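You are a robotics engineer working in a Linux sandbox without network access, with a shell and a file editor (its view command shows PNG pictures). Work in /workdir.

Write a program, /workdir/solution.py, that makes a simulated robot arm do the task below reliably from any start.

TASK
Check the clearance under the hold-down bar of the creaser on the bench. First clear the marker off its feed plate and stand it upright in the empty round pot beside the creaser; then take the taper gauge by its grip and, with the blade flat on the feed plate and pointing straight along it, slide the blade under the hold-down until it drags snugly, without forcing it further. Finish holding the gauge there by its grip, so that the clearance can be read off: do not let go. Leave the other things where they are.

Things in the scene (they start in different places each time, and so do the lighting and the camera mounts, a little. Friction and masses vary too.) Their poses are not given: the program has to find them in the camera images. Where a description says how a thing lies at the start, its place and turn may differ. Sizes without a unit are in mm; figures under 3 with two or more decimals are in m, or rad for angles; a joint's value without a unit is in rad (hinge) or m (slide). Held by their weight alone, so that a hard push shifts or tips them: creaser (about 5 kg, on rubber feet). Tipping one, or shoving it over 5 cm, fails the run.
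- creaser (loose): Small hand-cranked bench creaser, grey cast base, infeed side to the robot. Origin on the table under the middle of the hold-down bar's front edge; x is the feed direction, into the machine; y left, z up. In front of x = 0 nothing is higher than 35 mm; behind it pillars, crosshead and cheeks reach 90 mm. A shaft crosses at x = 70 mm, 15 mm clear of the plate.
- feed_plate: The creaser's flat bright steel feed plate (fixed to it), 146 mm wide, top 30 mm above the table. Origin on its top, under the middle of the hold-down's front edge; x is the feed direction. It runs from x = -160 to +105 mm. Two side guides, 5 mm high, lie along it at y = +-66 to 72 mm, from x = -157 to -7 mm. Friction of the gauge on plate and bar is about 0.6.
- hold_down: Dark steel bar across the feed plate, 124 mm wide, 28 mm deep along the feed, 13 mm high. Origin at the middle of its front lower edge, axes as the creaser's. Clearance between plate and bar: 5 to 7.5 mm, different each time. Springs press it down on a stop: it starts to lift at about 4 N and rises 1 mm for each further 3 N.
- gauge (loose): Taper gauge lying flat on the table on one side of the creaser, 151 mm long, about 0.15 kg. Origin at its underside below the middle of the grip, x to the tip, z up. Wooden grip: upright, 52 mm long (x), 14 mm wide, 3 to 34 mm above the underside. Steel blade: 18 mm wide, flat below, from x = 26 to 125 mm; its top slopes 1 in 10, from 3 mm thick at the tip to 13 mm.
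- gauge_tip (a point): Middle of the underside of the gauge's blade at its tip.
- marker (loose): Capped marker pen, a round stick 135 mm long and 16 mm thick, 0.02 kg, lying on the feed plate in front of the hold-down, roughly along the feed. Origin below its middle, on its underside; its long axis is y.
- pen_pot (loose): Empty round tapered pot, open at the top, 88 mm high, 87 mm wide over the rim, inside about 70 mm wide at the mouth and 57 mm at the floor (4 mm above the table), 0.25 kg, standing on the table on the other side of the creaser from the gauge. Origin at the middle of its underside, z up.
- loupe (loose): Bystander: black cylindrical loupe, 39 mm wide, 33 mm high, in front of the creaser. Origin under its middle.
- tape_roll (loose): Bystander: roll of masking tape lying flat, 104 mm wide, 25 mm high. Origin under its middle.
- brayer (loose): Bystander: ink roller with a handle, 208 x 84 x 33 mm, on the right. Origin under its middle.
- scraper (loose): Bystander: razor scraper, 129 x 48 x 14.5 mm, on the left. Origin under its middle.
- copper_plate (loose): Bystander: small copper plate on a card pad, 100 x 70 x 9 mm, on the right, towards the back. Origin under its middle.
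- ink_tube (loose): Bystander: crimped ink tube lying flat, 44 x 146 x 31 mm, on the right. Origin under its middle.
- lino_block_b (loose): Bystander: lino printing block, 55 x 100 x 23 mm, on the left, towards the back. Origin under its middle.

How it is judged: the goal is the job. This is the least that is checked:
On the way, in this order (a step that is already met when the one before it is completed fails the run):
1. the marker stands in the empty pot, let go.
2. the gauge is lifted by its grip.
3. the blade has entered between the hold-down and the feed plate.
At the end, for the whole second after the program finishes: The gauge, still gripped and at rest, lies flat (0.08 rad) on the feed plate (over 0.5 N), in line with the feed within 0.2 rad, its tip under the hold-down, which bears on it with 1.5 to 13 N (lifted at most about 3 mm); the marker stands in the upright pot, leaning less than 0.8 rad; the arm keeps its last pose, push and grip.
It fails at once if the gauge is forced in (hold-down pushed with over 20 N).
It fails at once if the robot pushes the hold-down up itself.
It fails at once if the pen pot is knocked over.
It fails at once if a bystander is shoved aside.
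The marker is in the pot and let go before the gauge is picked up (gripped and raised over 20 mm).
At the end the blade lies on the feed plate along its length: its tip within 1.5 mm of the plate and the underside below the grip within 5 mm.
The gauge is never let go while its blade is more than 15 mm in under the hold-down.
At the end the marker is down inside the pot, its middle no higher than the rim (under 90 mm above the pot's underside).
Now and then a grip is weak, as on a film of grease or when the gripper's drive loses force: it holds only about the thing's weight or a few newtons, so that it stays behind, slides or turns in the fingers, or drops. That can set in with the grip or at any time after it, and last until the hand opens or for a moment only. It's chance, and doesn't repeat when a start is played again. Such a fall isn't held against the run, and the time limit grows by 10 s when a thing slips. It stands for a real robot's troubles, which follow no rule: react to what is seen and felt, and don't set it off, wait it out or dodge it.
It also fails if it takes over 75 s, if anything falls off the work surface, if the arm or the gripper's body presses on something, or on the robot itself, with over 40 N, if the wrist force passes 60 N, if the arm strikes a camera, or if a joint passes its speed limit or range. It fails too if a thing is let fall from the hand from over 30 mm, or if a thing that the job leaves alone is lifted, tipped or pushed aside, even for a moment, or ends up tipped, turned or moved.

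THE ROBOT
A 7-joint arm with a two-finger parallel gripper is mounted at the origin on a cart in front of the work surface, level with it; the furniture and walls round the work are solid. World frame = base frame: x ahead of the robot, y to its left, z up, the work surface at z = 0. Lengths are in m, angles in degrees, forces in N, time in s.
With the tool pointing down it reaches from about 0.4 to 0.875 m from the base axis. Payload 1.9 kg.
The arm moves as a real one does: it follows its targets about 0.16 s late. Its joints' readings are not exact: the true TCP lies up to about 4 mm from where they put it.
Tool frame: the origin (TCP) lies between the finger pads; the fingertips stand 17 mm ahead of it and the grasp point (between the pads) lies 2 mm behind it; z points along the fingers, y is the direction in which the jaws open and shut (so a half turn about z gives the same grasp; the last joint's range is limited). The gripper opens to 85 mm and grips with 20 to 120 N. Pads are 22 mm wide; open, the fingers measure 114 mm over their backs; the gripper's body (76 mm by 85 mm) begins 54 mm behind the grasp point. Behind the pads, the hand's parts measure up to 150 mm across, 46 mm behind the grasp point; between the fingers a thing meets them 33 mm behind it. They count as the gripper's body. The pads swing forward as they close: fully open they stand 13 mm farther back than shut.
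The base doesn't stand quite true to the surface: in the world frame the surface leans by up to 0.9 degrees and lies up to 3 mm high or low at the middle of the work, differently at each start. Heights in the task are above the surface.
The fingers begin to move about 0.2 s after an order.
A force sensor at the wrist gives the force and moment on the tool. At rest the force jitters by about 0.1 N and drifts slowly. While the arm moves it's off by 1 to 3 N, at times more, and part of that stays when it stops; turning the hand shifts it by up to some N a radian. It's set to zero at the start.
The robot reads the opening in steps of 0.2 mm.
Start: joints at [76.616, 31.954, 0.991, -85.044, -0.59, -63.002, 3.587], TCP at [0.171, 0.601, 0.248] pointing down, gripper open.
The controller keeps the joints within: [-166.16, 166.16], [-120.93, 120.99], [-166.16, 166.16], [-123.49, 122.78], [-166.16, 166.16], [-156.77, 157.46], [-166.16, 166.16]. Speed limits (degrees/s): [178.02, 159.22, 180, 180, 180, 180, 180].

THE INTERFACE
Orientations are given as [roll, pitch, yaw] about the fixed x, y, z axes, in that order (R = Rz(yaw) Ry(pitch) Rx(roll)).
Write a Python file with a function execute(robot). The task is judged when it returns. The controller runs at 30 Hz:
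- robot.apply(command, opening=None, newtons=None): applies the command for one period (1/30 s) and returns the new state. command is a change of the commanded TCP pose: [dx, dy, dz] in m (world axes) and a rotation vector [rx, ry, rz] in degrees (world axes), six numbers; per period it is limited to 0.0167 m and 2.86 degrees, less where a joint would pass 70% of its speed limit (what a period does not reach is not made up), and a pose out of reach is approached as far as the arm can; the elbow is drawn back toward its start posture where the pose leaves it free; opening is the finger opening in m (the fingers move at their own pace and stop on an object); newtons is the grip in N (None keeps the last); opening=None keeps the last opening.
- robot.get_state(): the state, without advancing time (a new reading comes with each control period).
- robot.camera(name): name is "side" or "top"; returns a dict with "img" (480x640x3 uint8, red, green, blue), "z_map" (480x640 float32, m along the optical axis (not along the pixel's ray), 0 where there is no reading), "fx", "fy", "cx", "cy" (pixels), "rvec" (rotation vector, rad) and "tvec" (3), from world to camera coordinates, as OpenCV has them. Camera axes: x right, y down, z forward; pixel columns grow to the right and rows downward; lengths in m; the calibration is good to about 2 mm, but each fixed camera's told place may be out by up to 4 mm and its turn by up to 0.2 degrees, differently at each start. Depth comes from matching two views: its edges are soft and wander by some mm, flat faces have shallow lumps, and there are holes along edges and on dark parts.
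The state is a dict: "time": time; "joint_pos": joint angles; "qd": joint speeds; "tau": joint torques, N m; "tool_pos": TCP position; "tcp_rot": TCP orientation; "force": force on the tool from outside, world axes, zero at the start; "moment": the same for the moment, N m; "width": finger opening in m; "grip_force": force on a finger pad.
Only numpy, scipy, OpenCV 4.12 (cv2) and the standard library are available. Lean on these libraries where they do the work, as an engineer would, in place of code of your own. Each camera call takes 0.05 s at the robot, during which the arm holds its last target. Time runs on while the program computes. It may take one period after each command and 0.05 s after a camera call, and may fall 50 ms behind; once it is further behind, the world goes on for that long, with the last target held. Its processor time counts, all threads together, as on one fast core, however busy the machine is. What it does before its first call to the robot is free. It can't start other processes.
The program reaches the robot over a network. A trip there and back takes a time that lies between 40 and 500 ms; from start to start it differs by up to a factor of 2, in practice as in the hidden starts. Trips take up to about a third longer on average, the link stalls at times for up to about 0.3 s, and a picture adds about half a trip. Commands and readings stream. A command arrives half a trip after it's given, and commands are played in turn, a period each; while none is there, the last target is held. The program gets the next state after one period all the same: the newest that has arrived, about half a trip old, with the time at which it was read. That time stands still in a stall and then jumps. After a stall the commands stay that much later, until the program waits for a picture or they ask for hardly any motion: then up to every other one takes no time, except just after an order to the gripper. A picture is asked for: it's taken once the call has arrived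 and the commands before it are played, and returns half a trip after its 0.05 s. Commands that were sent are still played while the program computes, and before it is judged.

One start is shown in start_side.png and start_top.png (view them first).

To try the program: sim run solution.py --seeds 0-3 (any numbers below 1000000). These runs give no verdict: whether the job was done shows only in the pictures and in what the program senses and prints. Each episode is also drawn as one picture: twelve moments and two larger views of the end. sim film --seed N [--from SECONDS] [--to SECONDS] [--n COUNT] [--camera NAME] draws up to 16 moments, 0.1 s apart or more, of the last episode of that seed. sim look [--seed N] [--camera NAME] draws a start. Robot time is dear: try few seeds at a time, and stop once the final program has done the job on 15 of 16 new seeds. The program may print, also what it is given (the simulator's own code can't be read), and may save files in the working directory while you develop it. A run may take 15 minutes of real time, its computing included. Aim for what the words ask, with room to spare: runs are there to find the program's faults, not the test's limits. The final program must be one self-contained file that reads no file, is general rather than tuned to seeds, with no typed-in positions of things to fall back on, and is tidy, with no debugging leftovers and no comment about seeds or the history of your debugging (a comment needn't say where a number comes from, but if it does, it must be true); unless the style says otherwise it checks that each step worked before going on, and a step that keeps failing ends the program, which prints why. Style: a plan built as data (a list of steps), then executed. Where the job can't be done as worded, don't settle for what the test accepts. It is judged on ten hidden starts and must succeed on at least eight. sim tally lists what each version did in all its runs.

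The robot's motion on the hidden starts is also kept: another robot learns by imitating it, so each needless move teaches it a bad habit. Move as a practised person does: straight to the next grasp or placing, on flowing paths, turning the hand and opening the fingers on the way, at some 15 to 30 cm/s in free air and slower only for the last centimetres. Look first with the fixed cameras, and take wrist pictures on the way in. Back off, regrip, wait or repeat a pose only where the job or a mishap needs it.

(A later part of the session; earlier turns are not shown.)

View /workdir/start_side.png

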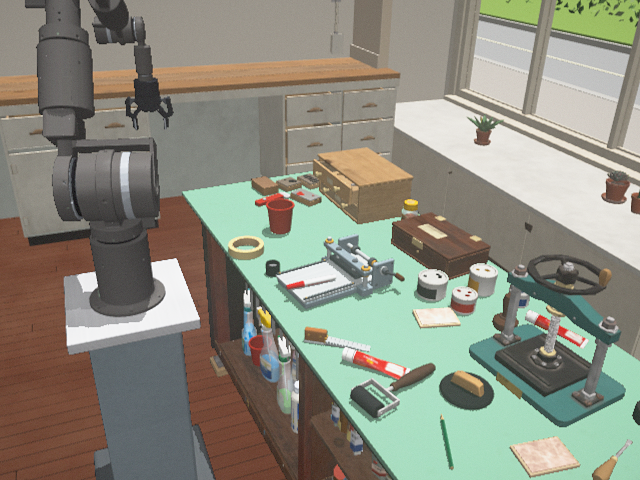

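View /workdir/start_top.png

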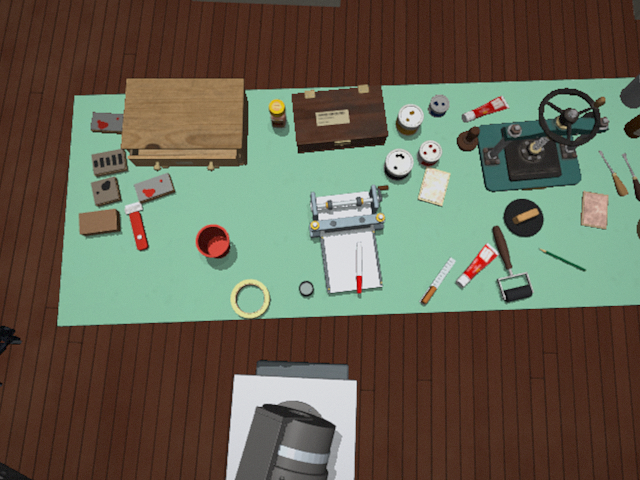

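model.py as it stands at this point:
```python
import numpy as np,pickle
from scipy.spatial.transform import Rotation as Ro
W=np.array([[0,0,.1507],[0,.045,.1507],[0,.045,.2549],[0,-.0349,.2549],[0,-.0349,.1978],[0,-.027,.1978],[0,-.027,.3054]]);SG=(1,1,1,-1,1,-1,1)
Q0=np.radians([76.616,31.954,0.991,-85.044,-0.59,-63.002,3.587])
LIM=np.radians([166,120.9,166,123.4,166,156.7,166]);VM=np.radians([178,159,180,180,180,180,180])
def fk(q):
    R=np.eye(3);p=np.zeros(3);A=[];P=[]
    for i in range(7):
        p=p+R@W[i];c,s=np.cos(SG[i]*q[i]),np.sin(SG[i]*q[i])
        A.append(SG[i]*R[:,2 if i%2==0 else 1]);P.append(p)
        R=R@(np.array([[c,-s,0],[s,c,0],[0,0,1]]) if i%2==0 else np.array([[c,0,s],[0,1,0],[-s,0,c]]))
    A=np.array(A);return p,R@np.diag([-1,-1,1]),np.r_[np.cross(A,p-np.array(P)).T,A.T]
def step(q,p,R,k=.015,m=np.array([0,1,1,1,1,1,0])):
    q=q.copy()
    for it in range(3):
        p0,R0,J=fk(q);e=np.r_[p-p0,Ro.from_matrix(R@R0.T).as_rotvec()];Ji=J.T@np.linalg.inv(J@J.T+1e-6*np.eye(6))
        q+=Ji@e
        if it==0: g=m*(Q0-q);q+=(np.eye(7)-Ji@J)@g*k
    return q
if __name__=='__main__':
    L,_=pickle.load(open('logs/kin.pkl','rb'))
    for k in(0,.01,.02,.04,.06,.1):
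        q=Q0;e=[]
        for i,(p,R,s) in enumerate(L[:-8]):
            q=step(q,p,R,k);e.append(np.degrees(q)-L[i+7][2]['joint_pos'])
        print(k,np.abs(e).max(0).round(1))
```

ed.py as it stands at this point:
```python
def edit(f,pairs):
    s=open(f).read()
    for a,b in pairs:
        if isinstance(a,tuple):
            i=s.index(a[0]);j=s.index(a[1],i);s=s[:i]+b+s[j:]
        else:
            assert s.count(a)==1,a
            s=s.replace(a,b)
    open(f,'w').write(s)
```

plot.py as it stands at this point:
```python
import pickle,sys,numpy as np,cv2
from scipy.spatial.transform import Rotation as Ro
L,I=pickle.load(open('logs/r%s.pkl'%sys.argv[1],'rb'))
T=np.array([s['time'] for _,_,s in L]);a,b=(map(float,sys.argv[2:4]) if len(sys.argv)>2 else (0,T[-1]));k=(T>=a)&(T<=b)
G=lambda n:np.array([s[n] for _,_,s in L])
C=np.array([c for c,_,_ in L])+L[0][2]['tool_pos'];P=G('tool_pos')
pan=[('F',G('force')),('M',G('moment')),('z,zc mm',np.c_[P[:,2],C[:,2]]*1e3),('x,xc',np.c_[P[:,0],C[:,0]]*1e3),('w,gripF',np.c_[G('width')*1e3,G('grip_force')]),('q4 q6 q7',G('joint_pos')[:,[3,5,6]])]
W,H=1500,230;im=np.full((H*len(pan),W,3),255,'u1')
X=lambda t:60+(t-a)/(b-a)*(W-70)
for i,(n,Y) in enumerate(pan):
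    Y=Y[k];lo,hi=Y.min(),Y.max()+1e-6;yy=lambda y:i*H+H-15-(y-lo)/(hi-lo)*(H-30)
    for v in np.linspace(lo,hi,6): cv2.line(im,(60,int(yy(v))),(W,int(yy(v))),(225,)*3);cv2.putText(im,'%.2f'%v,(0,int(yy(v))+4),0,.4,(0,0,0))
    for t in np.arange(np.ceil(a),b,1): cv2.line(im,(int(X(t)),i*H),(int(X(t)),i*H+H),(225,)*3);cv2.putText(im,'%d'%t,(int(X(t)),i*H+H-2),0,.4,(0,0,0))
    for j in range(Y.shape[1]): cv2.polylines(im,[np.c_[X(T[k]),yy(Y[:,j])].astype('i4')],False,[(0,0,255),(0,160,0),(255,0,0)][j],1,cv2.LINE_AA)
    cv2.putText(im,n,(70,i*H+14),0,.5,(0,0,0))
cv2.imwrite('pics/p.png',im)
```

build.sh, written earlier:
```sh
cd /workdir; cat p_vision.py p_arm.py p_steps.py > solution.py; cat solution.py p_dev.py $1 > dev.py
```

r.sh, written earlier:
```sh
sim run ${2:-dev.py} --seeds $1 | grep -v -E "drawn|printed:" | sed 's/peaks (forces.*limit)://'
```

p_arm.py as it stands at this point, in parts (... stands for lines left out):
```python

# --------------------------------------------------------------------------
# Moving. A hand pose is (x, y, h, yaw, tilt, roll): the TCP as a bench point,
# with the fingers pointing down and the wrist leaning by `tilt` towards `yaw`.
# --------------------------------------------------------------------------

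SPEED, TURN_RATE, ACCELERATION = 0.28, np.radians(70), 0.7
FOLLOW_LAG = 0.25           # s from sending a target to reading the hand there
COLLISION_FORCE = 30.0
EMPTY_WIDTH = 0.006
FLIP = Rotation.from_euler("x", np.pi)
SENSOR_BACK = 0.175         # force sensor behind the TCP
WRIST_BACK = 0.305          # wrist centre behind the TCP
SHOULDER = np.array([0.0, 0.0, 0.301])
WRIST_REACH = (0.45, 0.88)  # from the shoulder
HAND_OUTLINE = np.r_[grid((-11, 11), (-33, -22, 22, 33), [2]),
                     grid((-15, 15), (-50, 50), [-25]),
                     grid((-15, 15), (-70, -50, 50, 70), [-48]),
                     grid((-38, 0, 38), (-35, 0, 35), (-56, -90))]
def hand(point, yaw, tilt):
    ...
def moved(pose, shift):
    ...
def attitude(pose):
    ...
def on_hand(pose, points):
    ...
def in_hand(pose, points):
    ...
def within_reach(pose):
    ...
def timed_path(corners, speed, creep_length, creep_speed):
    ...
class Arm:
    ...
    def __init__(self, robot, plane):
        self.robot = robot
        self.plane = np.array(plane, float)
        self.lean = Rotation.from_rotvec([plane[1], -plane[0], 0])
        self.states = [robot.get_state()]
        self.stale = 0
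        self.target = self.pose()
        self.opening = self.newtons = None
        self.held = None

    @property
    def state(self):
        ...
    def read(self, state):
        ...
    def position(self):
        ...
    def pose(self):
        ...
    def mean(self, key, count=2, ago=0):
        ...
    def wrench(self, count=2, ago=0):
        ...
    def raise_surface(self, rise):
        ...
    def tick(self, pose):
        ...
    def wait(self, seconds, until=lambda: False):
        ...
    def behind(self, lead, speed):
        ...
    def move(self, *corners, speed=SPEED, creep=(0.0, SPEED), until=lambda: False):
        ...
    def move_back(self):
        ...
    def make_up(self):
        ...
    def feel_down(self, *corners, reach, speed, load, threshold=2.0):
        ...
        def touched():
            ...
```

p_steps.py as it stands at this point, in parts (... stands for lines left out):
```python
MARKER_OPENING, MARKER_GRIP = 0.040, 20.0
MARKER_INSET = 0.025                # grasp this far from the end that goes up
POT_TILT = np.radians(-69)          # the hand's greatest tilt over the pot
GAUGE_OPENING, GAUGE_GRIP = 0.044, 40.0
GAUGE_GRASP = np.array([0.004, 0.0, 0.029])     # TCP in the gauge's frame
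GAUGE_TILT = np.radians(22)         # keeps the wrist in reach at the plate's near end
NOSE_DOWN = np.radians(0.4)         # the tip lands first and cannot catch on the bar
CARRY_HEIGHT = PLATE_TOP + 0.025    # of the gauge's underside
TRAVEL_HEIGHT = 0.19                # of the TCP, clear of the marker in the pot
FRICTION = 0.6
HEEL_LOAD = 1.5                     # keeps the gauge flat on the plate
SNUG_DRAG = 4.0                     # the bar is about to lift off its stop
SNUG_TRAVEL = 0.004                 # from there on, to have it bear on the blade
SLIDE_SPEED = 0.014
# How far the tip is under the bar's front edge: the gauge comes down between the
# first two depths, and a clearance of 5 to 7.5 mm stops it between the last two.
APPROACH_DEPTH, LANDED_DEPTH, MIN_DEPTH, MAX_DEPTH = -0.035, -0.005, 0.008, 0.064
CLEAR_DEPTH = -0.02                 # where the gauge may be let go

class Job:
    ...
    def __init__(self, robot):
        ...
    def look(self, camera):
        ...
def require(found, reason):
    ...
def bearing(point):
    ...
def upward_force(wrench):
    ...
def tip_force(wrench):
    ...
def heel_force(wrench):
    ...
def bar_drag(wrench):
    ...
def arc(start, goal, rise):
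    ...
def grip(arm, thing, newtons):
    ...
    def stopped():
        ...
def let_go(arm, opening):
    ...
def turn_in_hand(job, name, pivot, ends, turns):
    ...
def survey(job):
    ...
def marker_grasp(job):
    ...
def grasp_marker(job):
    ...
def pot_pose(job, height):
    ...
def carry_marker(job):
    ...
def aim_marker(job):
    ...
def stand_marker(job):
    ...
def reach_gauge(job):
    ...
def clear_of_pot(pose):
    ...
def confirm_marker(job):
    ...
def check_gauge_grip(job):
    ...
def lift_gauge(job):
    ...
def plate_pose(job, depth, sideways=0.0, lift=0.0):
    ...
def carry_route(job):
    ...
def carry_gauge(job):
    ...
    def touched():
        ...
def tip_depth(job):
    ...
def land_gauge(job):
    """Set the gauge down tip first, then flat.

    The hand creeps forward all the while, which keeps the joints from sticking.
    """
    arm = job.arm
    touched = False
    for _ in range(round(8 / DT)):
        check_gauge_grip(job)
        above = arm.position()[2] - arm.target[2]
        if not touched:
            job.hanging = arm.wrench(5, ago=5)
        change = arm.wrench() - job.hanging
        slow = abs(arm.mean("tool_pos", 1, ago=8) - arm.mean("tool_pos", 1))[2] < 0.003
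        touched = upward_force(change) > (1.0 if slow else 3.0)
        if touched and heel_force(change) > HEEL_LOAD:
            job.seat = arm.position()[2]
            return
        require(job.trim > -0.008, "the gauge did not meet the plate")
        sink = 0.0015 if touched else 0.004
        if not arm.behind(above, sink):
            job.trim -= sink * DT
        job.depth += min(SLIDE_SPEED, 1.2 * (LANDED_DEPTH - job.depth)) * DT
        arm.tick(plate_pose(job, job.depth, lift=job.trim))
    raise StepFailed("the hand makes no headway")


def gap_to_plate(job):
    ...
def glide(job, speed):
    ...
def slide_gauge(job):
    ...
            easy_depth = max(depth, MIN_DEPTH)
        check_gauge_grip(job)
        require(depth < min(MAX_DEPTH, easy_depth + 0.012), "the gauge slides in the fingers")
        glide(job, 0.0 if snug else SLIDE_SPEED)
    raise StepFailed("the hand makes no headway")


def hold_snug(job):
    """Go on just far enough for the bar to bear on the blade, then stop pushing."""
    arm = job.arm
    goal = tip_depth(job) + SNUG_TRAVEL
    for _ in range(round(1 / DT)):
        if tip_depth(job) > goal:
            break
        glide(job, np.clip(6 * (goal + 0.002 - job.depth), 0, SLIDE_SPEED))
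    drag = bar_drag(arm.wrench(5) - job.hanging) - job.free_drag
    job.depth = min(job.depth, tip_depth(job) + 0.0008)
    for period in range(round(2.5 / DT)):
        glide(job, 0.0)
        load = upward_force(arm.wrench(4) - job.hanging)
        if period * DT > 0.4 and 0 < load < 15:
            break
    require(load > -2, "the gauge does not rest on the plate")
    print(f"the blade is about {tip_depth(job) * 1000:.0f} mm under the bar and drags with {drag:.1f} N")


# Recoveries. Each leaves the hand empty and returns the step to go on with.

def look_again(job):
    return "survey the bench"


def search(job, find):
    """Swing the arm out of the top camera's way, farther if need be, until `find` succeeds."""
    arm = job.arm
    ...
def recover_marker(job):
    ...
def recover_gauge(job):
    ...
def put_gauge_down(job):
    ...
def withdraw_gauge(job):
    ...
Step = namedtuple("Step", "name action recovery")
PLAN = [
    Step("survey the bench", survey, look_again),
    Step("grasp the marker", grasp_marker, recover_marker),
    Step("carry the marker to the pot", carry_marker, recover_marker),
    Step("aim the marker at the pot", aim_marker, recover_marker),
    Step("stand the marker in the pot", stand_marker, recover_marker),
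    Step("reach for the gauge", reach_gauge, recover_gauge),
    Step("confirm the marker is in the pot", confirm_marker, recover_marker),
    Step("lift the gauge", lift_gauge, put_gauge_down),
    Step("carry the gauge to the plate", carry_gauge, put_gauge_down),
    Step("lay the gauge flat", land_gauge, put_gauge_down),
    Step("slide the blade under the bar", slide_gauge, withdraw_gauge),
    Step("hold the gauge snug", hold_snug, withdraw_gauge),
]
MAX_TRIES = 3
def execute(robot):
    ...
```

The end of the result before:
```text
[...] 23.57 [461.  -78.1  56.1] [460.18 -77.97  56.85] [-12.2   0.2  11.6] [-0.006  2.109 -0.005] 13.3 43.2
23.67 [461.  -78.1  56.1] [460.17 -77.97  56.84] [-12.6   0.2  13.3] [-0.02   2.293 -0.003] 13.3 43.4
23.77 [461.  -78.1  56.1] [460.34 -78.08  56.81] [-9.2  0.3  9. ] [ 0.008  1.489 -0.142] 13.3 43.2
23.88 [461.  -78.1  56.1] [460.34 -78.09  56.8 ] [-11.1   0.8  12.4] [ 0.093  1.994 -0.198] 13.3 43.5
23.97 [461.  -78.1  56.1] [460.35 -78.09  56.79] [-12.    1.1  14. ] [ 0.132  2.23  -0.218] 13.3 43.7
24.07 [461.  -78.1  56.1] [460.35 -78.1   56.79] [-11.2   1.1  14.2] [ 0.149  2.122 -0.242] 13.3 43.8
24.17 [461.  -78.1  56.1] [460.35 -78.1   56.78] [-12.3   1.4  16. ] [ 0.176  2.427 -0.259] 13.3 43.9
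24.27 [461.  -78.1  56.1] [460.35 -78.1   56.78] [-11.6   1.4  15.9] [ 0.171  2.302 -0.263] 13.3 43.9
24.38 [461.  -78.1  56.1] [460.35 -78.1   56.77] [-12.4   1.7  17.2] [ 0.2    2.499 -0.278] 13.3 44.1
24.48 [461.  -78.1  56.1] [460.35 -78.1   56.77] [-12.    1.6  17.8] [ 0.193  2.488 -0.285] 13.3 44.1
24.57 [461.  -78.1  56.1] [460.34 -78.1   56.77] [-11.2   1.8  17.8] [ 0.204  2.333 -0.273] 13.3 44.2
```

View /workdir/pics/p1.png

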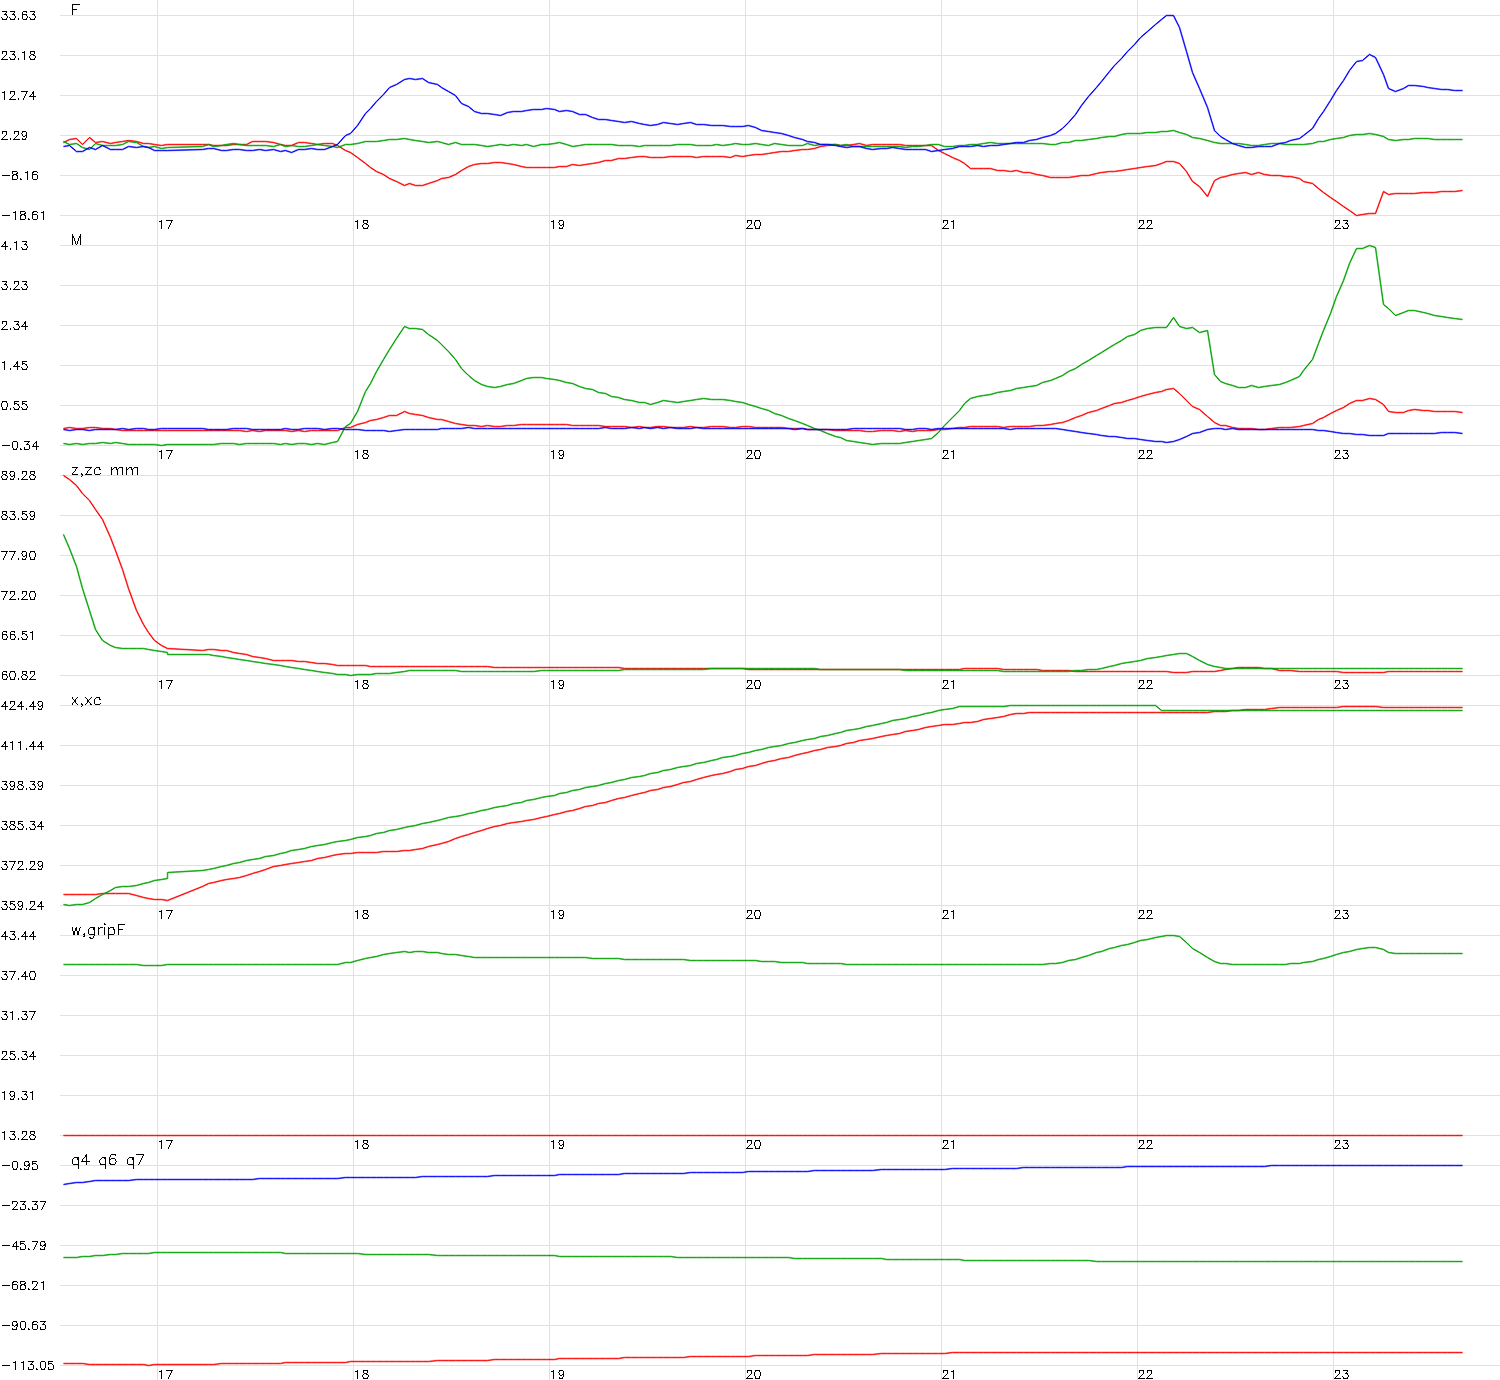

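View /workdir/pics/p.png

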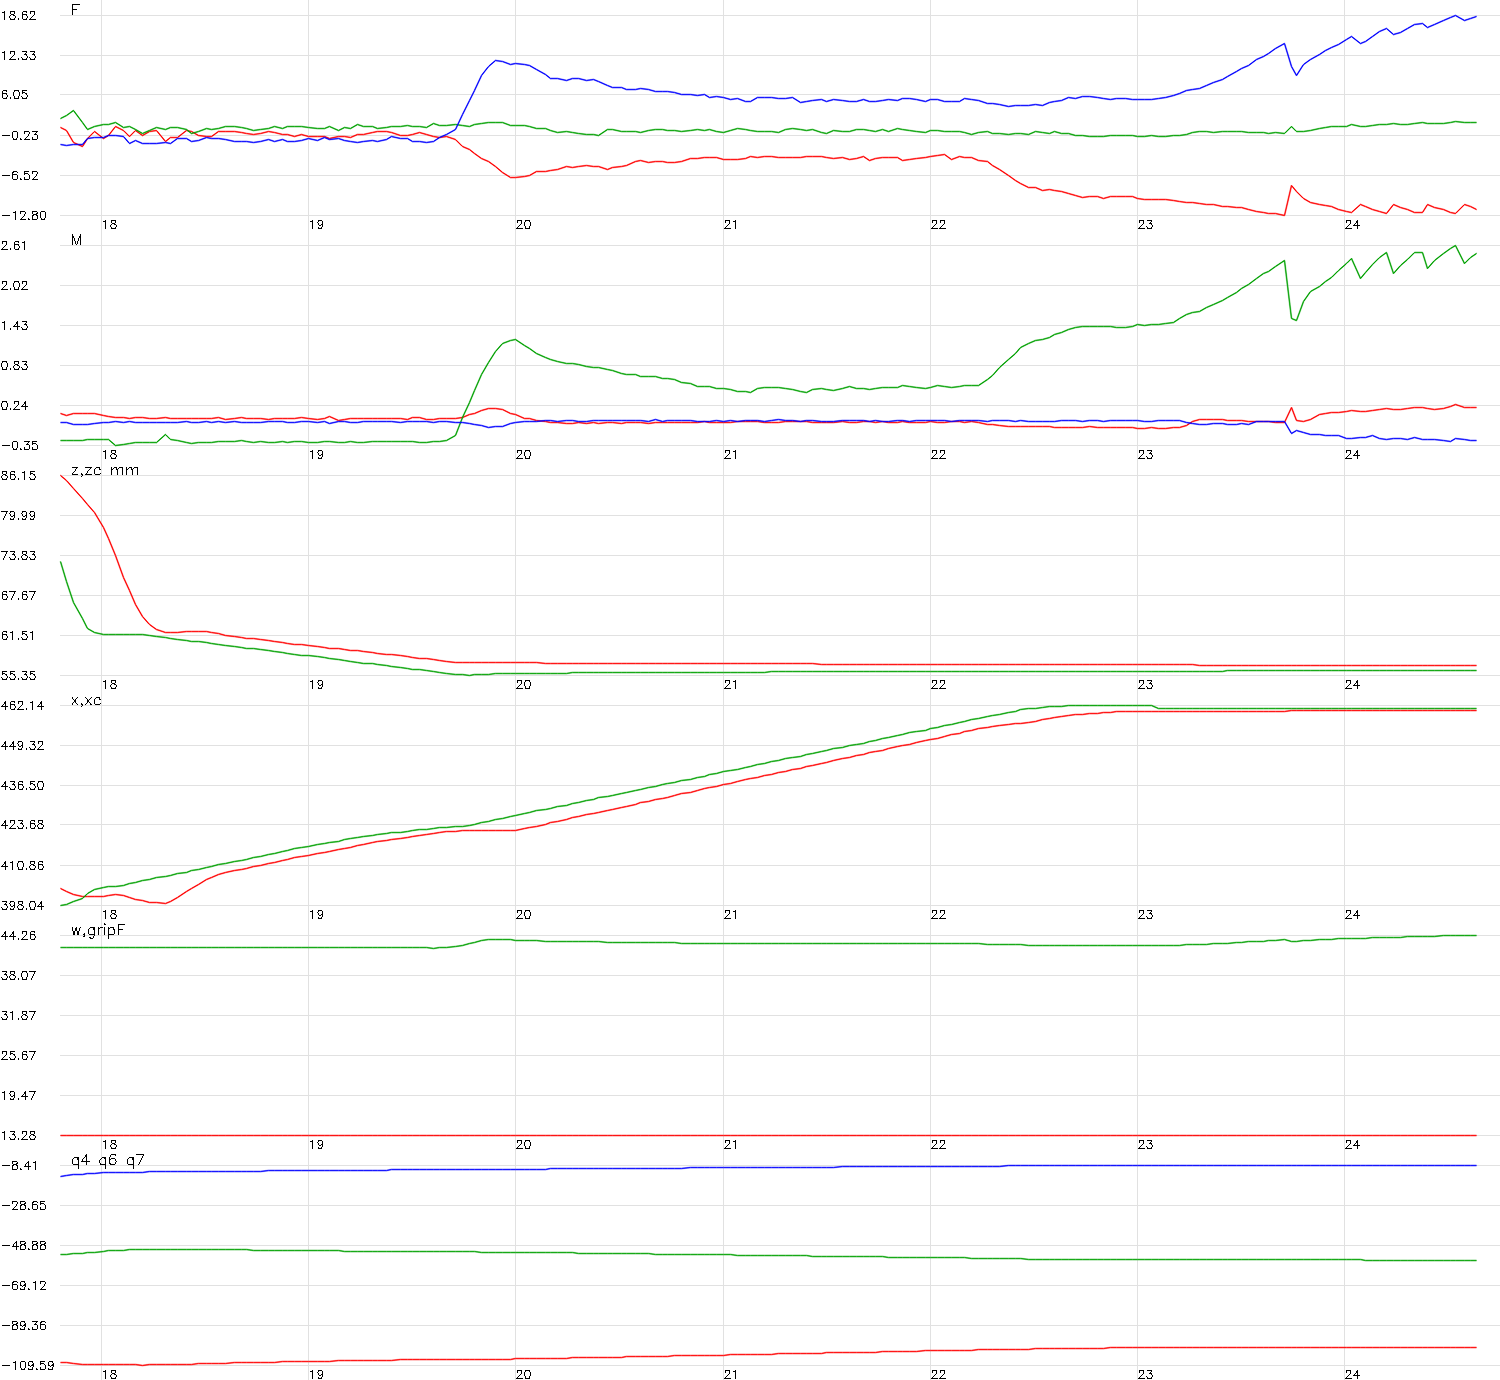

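```bash
cd /workdir; cat > t6.py <<'E'
from model import *
import glob
np.set_printoptions(precision=2,suppress=True,linewidth=200)
p0,R0,_=fk(Q0);print(p0*1e3,Ro.from_matrix(R0).as_euler('xyz',degrees=True))
for r in ('969907','1047597','1295647','1371472','1376918','1382529'):
    L,I=pickle.load(open('logs/r%s.pkl'%r,'rb'))
    print(r,[( '%.2f'%s['time'],(s['tool_pos']-p0)*1e3,np.degrees((Ro.from_euler('xyz',s['tcp_rot'],degrees=True)*Ro.from_matrix(R0).inv()).as_rotvec())) for s in (I[0][2],I[1][2],L[0][2])],'end',(L[-1][2]['tool_pos']-p0-L[-1][0])*1e3)
E
python3 t6.py
```

```text
[170.76 601.14 248.36] [180.    -0.01  74.14]
969907 [('0.09', array([-0.11, -0.2 , -0.96]), array([-0.09,  0.03,  0.  ])), ('0.28', array([-0.1 , -0.2 , -0.97]), array([-0.09,  0.03,  0.  ])), ('0.46', array([-0.11, -0.2 , -0.96]), array([-0.09,  0.03,  0.  ]))] end [0.81 0.05 0.02]
1047597 [('0.12', array([-0.11, -0.2 , -0.96]), array([-0.09,  0.03,  0.  ])), ('0.28', array([-0.11, -0.2 , -0.97]), array([-0.09,  0.03,  0.  ])), ('0.43', array([-0.11, -0.2 , -0.97]), array([-0.09,  0.03,  0.  ]))] end [-1.83  0.13  0.01]
1295647 [('0.09', array([-0.11, -0.2 , -0.96]), array([-0.09,  0.03,  0.  ])), ('0.21', array([-0.11, -0.2 , -0.96]), array([-0.09,  0.03,  0.  ])), ('0.40', array([-0.11, -0.2 , -0.96]), array([-0.09,  0.03,  0.  ]))] end [-0.82  0.22 -0.32]
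1371472 [('0.10', array([-0.11, -0.16, -0.51]), array([-0.05,  0.02,  0.  ])), ('0.22', array([-0.11, -0.13, -0.11]), array([-0.02,  0.01,  0.01])), ('0.39', array([-0.1 , -0.13, -0.08]), array([-0.02,  0.01,  0.  ]))] end [ 0.97  0.04 -0.51]
1376918 [('0.11', array([-0.09, -0.16, -0.42]), array([-0.05,  0.02,  0.  ])), ('0.33', array([-0.08, -0.13, -0.07]), array([-0.01,  0.01,  0.  ])), ('0.53', array([-0.08, -0.13, -0.07]), array([-0.01,  0.01,  0.  ]))] end [-0.57  0.04  0.26]
1382529 [('0.14', array([-0.11, -0.21, -0.95]), array([-0.09,  0.03,  0.  ])), ('0.37', array([-0.11, -0.21, -0.96]), array([-0.09,  0.03,  0.  ])), ('0.55', array([-0.12, -0.2 , -0.95]), array([-0.09,  0.03,  0.  ]))] end [-0.76 -0.21 -0.24]
```

```bash
cd /workdir; python3 - <<'E'
from ed import edit
edit('p_arm.py',[
("FOLLOW_LAG =","START_TARGET = np.array([0.1708, 0.6011, 0.2484])   # the arm sags up to 1 mm below it\nFOLLOW_LAG ="),
('''        self.target = self.pose()
        self.opening''','''        self.target = self.pose()
        sag = START_TARGET - self.state["tool_pos"]
        if np.linalg.norm(sag) < 0.002:
            self.target = moved(self.target, sag)
        self.opening'''),
])
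edit('p_steps.py',[
("sink = 0.0015 if touched else 0.004","sink = 0.0015 if touched else 0.0035"),
("SNUG_TRAVEL = 0.004 ","SNUG_TRAVEL = 0.005 "),
(("def hold_snug","# Recoveries"),'''def hold_snug(job):
    """Go on just far enough for the bar to bear on the blade, then stop pushing."""
    arm = job.arm
    goal = tip_depth(job) + SNUG_TRAVEL
    drags = []
    for _ in range(round(0.6 / DT)):
        glide(job, SLIDE_SPEED * (job.depth < goal + 0.0025))
        drags.append(bar_drag(arm.wrench() - job.hanging) - job.free_drag)
        if tip_depth(job) > goal:
            break
    # Any error left between target and hand would wind the servos up against the plate.
    rest = arm.pose()
    for period in range(round(2.5 / DT)):
        load = upward_force(arm.wrench(4) - job.hanging)
        if period * DT > 0.5 and 0 < load < 12:
            break
        rest[2] += 0.00012 * np.clip(load - np.clip(load, 2, 8), -3, 6) * DT
        arm.tick(rest)
    require(load > -2, "the gauge does not rest on the plate")
    print(f"the blade is about {tip_depth(job) * 1000:.0f} mm under the bar and dragged with {np.median(drags):.1f} N")


'''),
])
E
sh build.sh; sh r.sh 6; sh r.sh 8-10
```

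```text
seed 6: ran (25.47 s, 0.12 s of it while the program computed)
   {'wrist_N': 35.0, 'joint_speed': 0.52}
    [ 0.515 -0.042  0.    -0.056] [ 0.516  0.223  0.    -2.388] [ 0.425 -0.033  0.03  -0.132] [ 0.448 -0.328  0.     0.496]
    rise 0.2 w 12.5
    trim 0.4
    the blade is about 31 mm under the bar and dragged with 6.5 N
    done: the gauge is held snug under the hold-down
    after: drag 4.9 up 3.3 heel -0.3
    log 1533411 | survey 0.0, grasp_marker 0.3, carry_marker 5.7, aim_marker 8.5, stand_marker 8.6, reach_gauge 10.1, confirm_marker 13.2, lift_gauge 13.3, carry_gauge 14.6, land_gauge 16.4, slide_gauge 17.6, hold_snug 20.7, end 22.9
1 run
seed 8: ran (25.61 s, 0.28 s of it while the program computed)
   {'wrist_N': 25.08, 'joint_speed': 0.44}
    [ 0.553 -0.067  0.     0.115] [0.553 0.307 0.    0.244] [ 0.462 -0.083  0.03   0.049] [ 0.432 -0.322  0.    -0.139]
    rise -1.2 w 12.7
    trim -1.0
    the blade is about 29 mm under the bar and dragged with 6.0 N
    done: the gauge is held snug under the hold-down
    after: drag -0.6 up 17.7 heel 12.2
    log 1619855 | survey 0.0, grasp_marker 0.5, carry_marker 6.3, aim_marker 9.1, stand_marker 9.3, reach_gauge 11.4, confirm_marker 14.8, lift_gauge 15.0, carry_gauge 16.4, land_gauge 17.9, slide_gauge 19.5, hold_snug 22.1, end 23.1
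seed 9: ran (26.35 s, 0.27 s of it while the program computed)
   {'wrist_N': 22.99, 'joint_speed': 0.51}
    [ 0.627 -0.011  0.     0.108] [ 0.516  0.194  0.    -3.121] [ 0.533 -0.005  0.03   0.307] [ 0.38  -0.3    0.    -0.433]
    rise -3.5 w 12.3
    trim -1.8
    the blade is about 41 mm under the bar and dragged with 7.6 N
    done: the gauge is held snug under the hold-down
    after: drag 6.4 up 4.8 heel -1.5
    log 1623082 | survey 0.0, grasp_marker 0.5, carry_marker 6.6, aim_marker 9.0, stand_marker 9.3, reach_gauge 10.8, confirm_marker 14.2, lift_gauge 14.3, carry_gauge 15.7, land_gauge 17.4, slide_gauge 19.2, hold_snug 22.8, end 23.9
seed 10: ran (25.72 s, 0.23 s of it while the program computed)
   {'wrist_N': 22.82, 'joint_speed': 0.56}
    [ 0.615  0.061  0.    -0.084] [0.439 0.24  0.    2.401] [0.515 0.066 0.03  0.021] [ 0.365 -0.245  0.    -0.188]
    rise -1.0 w 12.5
    trim -3.5
    the blade is about 28 mm under the bar and dragged with 7.0 N
    done: the gauge is held snug under the hold-down
    after: drag 5.5 up 13.1 heel 6.0
    log 1617582 | survey 0.0, grasp_marker 0.5, carry_marker 5.9, aim_marker 8.6, stand_marker 8.8, reach_gauge 10.6, confirm_marker 13.9, lift_gauge 14.1, carry_gauge 15.5, land_gauge 17.4, slide_gauge 19.7, hold_snug 22.1, end 23.2
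3 run
```

```bash
cd /workdir; python3 plot.py 1533411; cat > jt.py <<'E'
from model import *
import sys
np.set_printoptions(precision=3,suppress=True,linewidth=200)
L,I=pickle.load(open('logs/r%s.pkl'%sys.argv[1],'rb'));a,b=map(float,sys.argv[2:4]);p0=fk(Q0)[0];q0=None
for c,o,s in L[::3]:
    if a<s['time']<b:
        q0=s['joint_pos'] if q0 is None else q0
        print('%.2f'%s['time'],np.round((s['tool_pos']-p0-c)*1e3,2),s['joint_pos']-q0,np.round(s['tau'],1),np.round(s['force'],1))
E
python3 jt.py 1619855 22 25;echo; python3 jt.py 1533411 20.6 24
```

View /workdir/pics/p.png

```text
22.06 [-3.37 -0.24 -0.09] [0. 0. 0. 0. 0. 0. 0.] [-13.4 -32.9   7.2  24.6  -4.7  -1.6   0.6] [-4.1  0.1  2. ]
22.16 [-4.   -0.31  0.  ] [-0.033  0.074  0.066  0.177 -0.038 -0.191  0.06 ] [-13.2 -33.6   7.7  26.1  -4.8  -1.    0.6] [-6.5 -0.2  2.1]
22.27 [-4.38 -0.37  0.05] [-0.069  0.152  0.137  0.378 -0.08  -0.378  0.125] [-13.  -33.7   8.   26.7  -4.8  -0.8   0.6] [-7.9  0.1  2.6]
22.36 [-4.65 -0.43  0.04] [-0.097  0.22   0.201  0.564 -0.118 -0.519  0.182] [-12.9 -33.7   8.1  27.   -4.8  -0.6   0.5] [-8.1 -0.1  2.8]
22.46 [-3.9  -0.36  0.04] [-0.127  0.293  0.27   0.767 -0.158 -0.674  0.242] [-12.8 -33.8   8.2  27.4  -4.8  -0.4   0.6] [-8.6  0.   3.1]
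22.56 [-2.72 -0.24  0.03] [-0.156  0.364  0.338  0.962 -0.197 -0.82   0.3  ] [-12.6 -35.2   8.   27.1  -4.7  -0.3   0.7] [-9.3  0.1  3.2]
22.66 [ 0.24 -0.03  0.03] [-0.182  0.404  0.387  1.061 -0.23  -0.913  0.338] [-12.6 -35.3   8.4  27.4  -4.8   0.    0.6] [-9.7 -0.2  4.4]
22.77 [ 0.36 -0.03  0.03] [-0.204  0.408  0.417  1.078 -0.249 -0.933  0.36 ] [-12.6 -38.7   8.1  23.1  -4.8   0.    0.6] [-10.    0.    4.9]
22.87 [ 0.36 -0.05  0.01] [-0.218  0.408  0.427  1.078 -0.248 -0.933  0.366] [-13.1 -41.1   7.9  19.3  -4.9   0.2   0.6] [-9.8  0.7  5.5]
22.97 [ 0.37 -0.05 -0.01] [-0.233  0.407  0.441  1.078 -0.249 -0.935  0.378] [-13.  -42.2   8.3  17.8  -5.1   0.3   0.7] [-10.4   0.7   7.2]
23.06 [ 0.36 -0.05 -0.03] [-0.249  0.406  0.456  1.078 -0.249 -0.938  0.39 ] [-13.  -42.8   8.5  17.2  -5.2   0.3   0.7] [-11.    0.7   9. ]
23.17 [ 0.36 -0.05 -0.05] [-0.268  0.405  0.475  1.079 -0.251 -0.946  0.405] [-12.8 -43.6   8.8  16.8  -5.5   0.4   0.7] [-10.   -0.   10.1]
23.26 [ 0.36 -0.07 -0.04] [-0.279  0.405  0.503  1.079 -0.293 -0.96   0.43 ] [-13.6 -44.1   8.   16.5  -5.1   0.6   0.7] [-10.    1.6  10. ]
23.37 [ 0.36 -0.07 -0.05] [-0.292  0.405  0.533  1.078 -0.327 -0.973  0.452] [-13.3 -44.7   8.3  16.2  -5.    0.8   0.7] [-10.3   1.4  10.5]
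23.47 [ 0.36 -0.07 -0.05] [-0.306  0.404  0.553  1.079 -0.343 -0.981  0.466] [-13.3 -45.2   8.4  15.9  -5.    0.7   0.7] [-10.5   1.6  11.4]
23.57 [ 0.42 -0.09 -0.08] [-0.32   0.405  0.575  1.08  -0.364 -0.981  0.513] [-13.2 -45.8   8.2  15.7  -5.    0.9   0.5] [-8.4  1.   8.9]
23.66 [ 0.42 -0.1  -0.09] [-0.335  0.404  0.592  1.08  -0.374 -0.984  0.513] [-13.2 -46.3   8.4  15.5  -5.    0.9   0.6] [-9.4  1.3 11.4]
23.76 [ 0.43 -0.1  -0.1 ] [-0.347  0.403  0.609  1.079 -0.385 -0.988  0.537] [-13.4 -46.7   8.5  15.3  -5.    0.9   0.5] [-10.4   1.9  13.4]
23.87 [ 0.42 -0.11 -0.11] [-0.359  0.403  0.626  1.08  -0.399 -0.997  0.539] [-13.3 -47.2   8.5  15.   -5.1   1.    0.6] [-9.8  1.8 14. ]
23.97 [ 0.43 -0.11 -0.12] [-0.37   0.402  0.644  1.079 -0.415 -1.001  0.562] [-13.4 -47.7   8.7  14.9  -5.1   1.    0.5] [-11.2   2.   15.8]
24.06 [ 0.43 -0.11 -0.11] [-0.38   0.401  0.66   1.079 -0.428 -1.009  0.564] [-13.4 -48.    8.6  14.7  -5.    1.2   0.6] [-10.4   1.9  15.7]
24.17 [ 0.42 -0.11 -0.12] [-0.391  0.402  0.677  1.081 -0.442 -1.018  0.587] [-13.6 -48.4   8.6  14.5  -5.    1.3   0.6] [-9.8  2.1 16.2]

20.62 [-5.35  0.41  0.1 ] [0. 0. 0. 0. 0. 0. 0.] [-14.3 -31.8   6.5  24.2  -5.   -1.9   0.7] [-3.8 -0.4 -1.1]
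20.73 [-5.92  0.42  0.19] [-0.155  0.039  0.206  0.147 -0.162 -0.18   0.165] [-14.4 -32.2   6.8  26.   -5.   -1.2   0.6] [-6.4 -0.1 -0. ]
20.82 [-6.21  0.4   0.21] [-0.283  0.072  0.378  0.295 -0.3   -0.297  0.304] [-14.2 -32.1   6.8  26.2  -4.9  -1.1   0.6] [-6.9 -0.3  0.3]
20.93 [-4.97  0.32  0.22] [-0.421  0.11   0.562  0.461 -0.445 -0.429  0.449] [-14.3 -32.3   6.9  26.5  -5.   -0.9   0.5] [-7.5 -0.2 -0. ]
21.02 [-3.76  0.24  0.23] [-0.554  0.151  0.742  0.627 -0.587 -0.561  0.591] [-14.3 -32.4   7.   26.9  -5.   -0.7   0.5] [-8.1 -0.2  0.1]
21.12 [-2.7   0.17  0.19] [-0.681  0.187  0.914  0.767 -0.72  -0.67   0.722] [-14.  -34.    6.9  26.4  -5.   -0.5   0.6] [-8.3 -0.3  0.5]
21.23 [ 0.19 -0.06 -0.02] [-0.797  0.19   1.077  0.801 -0.844 -0.718  0.844] [-14.2 -35.8   7.   26.8  -5.1  -0.4   0.7] [-9.1  0.   1.3]
21.32 [ 0.22 -0.08 -0.12] [-0.884  0.19   1.201  0.8   -0.941 -0.747  0.939] [-14.2 -38.7   7.2  26.   -5.1  -0.    0.6] [-10.    0.1   2.7]
21.43 [ 0.23 -0.09 -0.18] [-0.97   0.188  1.327  0.802 -1.039 -0.784  1.038] [-14.  -43.1   7.3  21.7  -5.    0.2   0.6] [-9.5  0.3  5.9]
21.52 [ 0.22 -0.09 -0.21] [-1.043  0.185  1.439  0.804 -1.132 -0.826  1.136] [-14.4 -47.    7.6  17.3  -5.    0.2   0.5] [-8.2  0.5 10.1]
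21.62 [ 0.21 -0.1  -0.26] [-1.117  0.182  1.55   0.806 -1.223 -0.867  1.228] [-14.5 -50.2   7.9  15.   -4.8   0.4   0.5] [-7.5  0.7 14.8]
21.73 [ 0.21 -0.1  -0.36] [-1.191  0.179  1.661  0.808 -1.312 -0.906  1.316] [-14.8 -53.4   8.1  13.4  -4.9   1.    0.6] [-7.   1.4 20.3]
21.82 [ 0.21 -0.11 -0.46] [-1.263  0.175  1.768  0.809 -1.399 -0.945  1.4  ] [-15.  -56.2   8.3  12.   -4.8   1.4   0.7] [-6.4  1.9 25.4]
21.93 [ 0.21 -0.11 -0.58] [-1.332  0.174  1.872  0.808 -1.482 -0.975  1.477] [-15.3 -59.5   8.5  10.9  -4.6   1.7   0.7] [-5.3  3.2 24.2]
22.02 [ 0.22 -0.11 -0.69] [-1.399  0.172  1.974  0.81  -1.564 -1.01   1.55 ] [-15.3 -62.8   8.5   9.8  -4.7   2.2   0.6] [-6.3  2.4 31.8]
22.12 [ 0.22 -0.11 -0.77] [-1.464  0.167  2.071  0.811 -1.641 -1.043  1.626] [-15.5 -63.6   8.6   8.7  -4.7   2.5   0.6] [-6.5  2.6 34.1]
22.23 [ 0.26 -0.1  -0.8 ] [-1.533  0.148  2.166  0.803 -1.704 -1.062  1.692] [-14.9 -65.2   8.7   7.7  -4.9   2.8   0.6] [-11.3   1.8  25.2]
22.33 [ 0.27 -0.1  -0.86] [-1.606  0.138  2.266  0.8   -1.773 -1.091  1.767] [-14.8 -67.2   8.6   6.8  -4.9   3.    0.6] [-13.2   1.8  24. ]
22.43 [ 0.29 -0.1  -0.92] [-1.67   0.127  2.353  0.797 -1.834 -1.115  1.832] [-14.6 -68.8   8.7   5.8  -5.    3.2   0.7] [-15.2   1.5  21.1]
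22.52 [ 0.31 -0.1  -0.98] [-1.726  0.117  2.431  0.795 -1.888 -1.136  1.89 ] [-14.5 -70.3   8.8   5.   -5.    3.5   0.8] [-17.1   1.4  18.9]
22.62 [ 0.33 -0.1  -1.04] [-1.785  0.107  2.513  0.792 -1.944 -1.158  1.952] [-14.3 -71.9   8.7   4.1  -5.2   3.7   0.7] [-19.1   1.2  16.4]
22.73 [ 0.56 -0.11 -1.1 ] [-1.842  0.092  2.596  0.794 -2.007 -1.154  2.017] [-14.3 -72.4   8.6   3.3  -5.2   3.7   0.8] [-16.7   1.1  13.9]
22.83 [ 0.81 -0.12 -1.16] [-1.901  0.074  2.685  0.796 -2.076 -1.148  2.084] [-14.  -73.4   8.4   2.5  -5.    3.6   0.6] [-14.6   0.6  10.6]
22.93 [ 1.01 -0.11 -1.19] [-1.949  0.06   2.757  0.797 -2.129 -1.145  2.138] [-14.  -74.1   8.2   1.8  -5.    3.6   0.6] [-13.8   0.3   8.3]
23.02 [ 1.22 -0.09 -1.17] [-1.999  0.044  2.833  0.798 -2.184 -1.141  2.196] [-13.9 -74.8   8.    1.   -5.    3.7   0.6] [-12.4  -0.    6.3]
23.12 [ 1.42 -0.07 -1.14] [-2.047  0.027  2.905  0.799 -2.235 -1.139  2.252] [-13.9 -75.3   7.9   0.4  -5.    3.6   0.5] [-11.6  -0.1   4.6]
23.23 [ 1.6  -0.06 -1.1 ] [-2.093  0.01   2.974  0.8   -2.284 -1.138  2.303] [-13.8 -75.7   7.8  -0.3  -5.    3.6   0.5] [-11.   -0.3   4.1]
23.32 [ 1.76 -0.05 -1.08] [-2.137 -0.004  3.039  0.8   -2.332 -1.137  2.352] [-13.9 -75.8   7.8  -1.   -5.    3.7   0.6] [-10.9  -0.2   3.5]
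23.43 [ 1.92 -0.05 -1.05] [-2.183 -0.018  3.107  0.8   -2.381 -1.137  2.402] [-13.9 -76.    7.7  -1.7  -5.    3.8   0.7] [-10.9  -0.3   3.2]
23.52 [ 2.06 -0.04 -1.04] [-2.22  -0.03   3.162  0.8   -2.42  -1.136  2.443] [-13.8 -76.1   7.7  -2.4  -5.1   3.8   0.5] [-10.5  -0.3   2.9]
23.62 [ 2.2  -0.04 -1.01] [-2.259 -0.042  3.219  0.8   -2.463 -1.136  2.485] [-13.8 -76.2   7.8  -3.   -5.1   3.9   0.5] [-10.5  -0.5   2.7]
23.73 [ 2.18 -0.05 -1.13] [-2.296 -0.057  3.278  0.761 -2.51  -1.087  2.525] [-13.9 -75.7   7.6  -1.   -5.    3.4   0.6] [-7.7 -0.6  2.8]
23.82 [ 2.19 -0.05 -1.11] [-2.332 -0.076  3.332  0.742 -2.552 -1.075  2.566] [-13.8 -75.1   7.5  -1.4  -5.    3.3   0.6] [-7.7 -0.5  2.7]
23.93 [ 2.19 -0.05 -1.1 ] [-2.367 -0.089  3.384  0.729 -2.59  -1.075  2.604] [-13.8 -75.5   7.5  -1.5  -4.9   3.5   0.5] [-7.5 -0.5  2.4]
```

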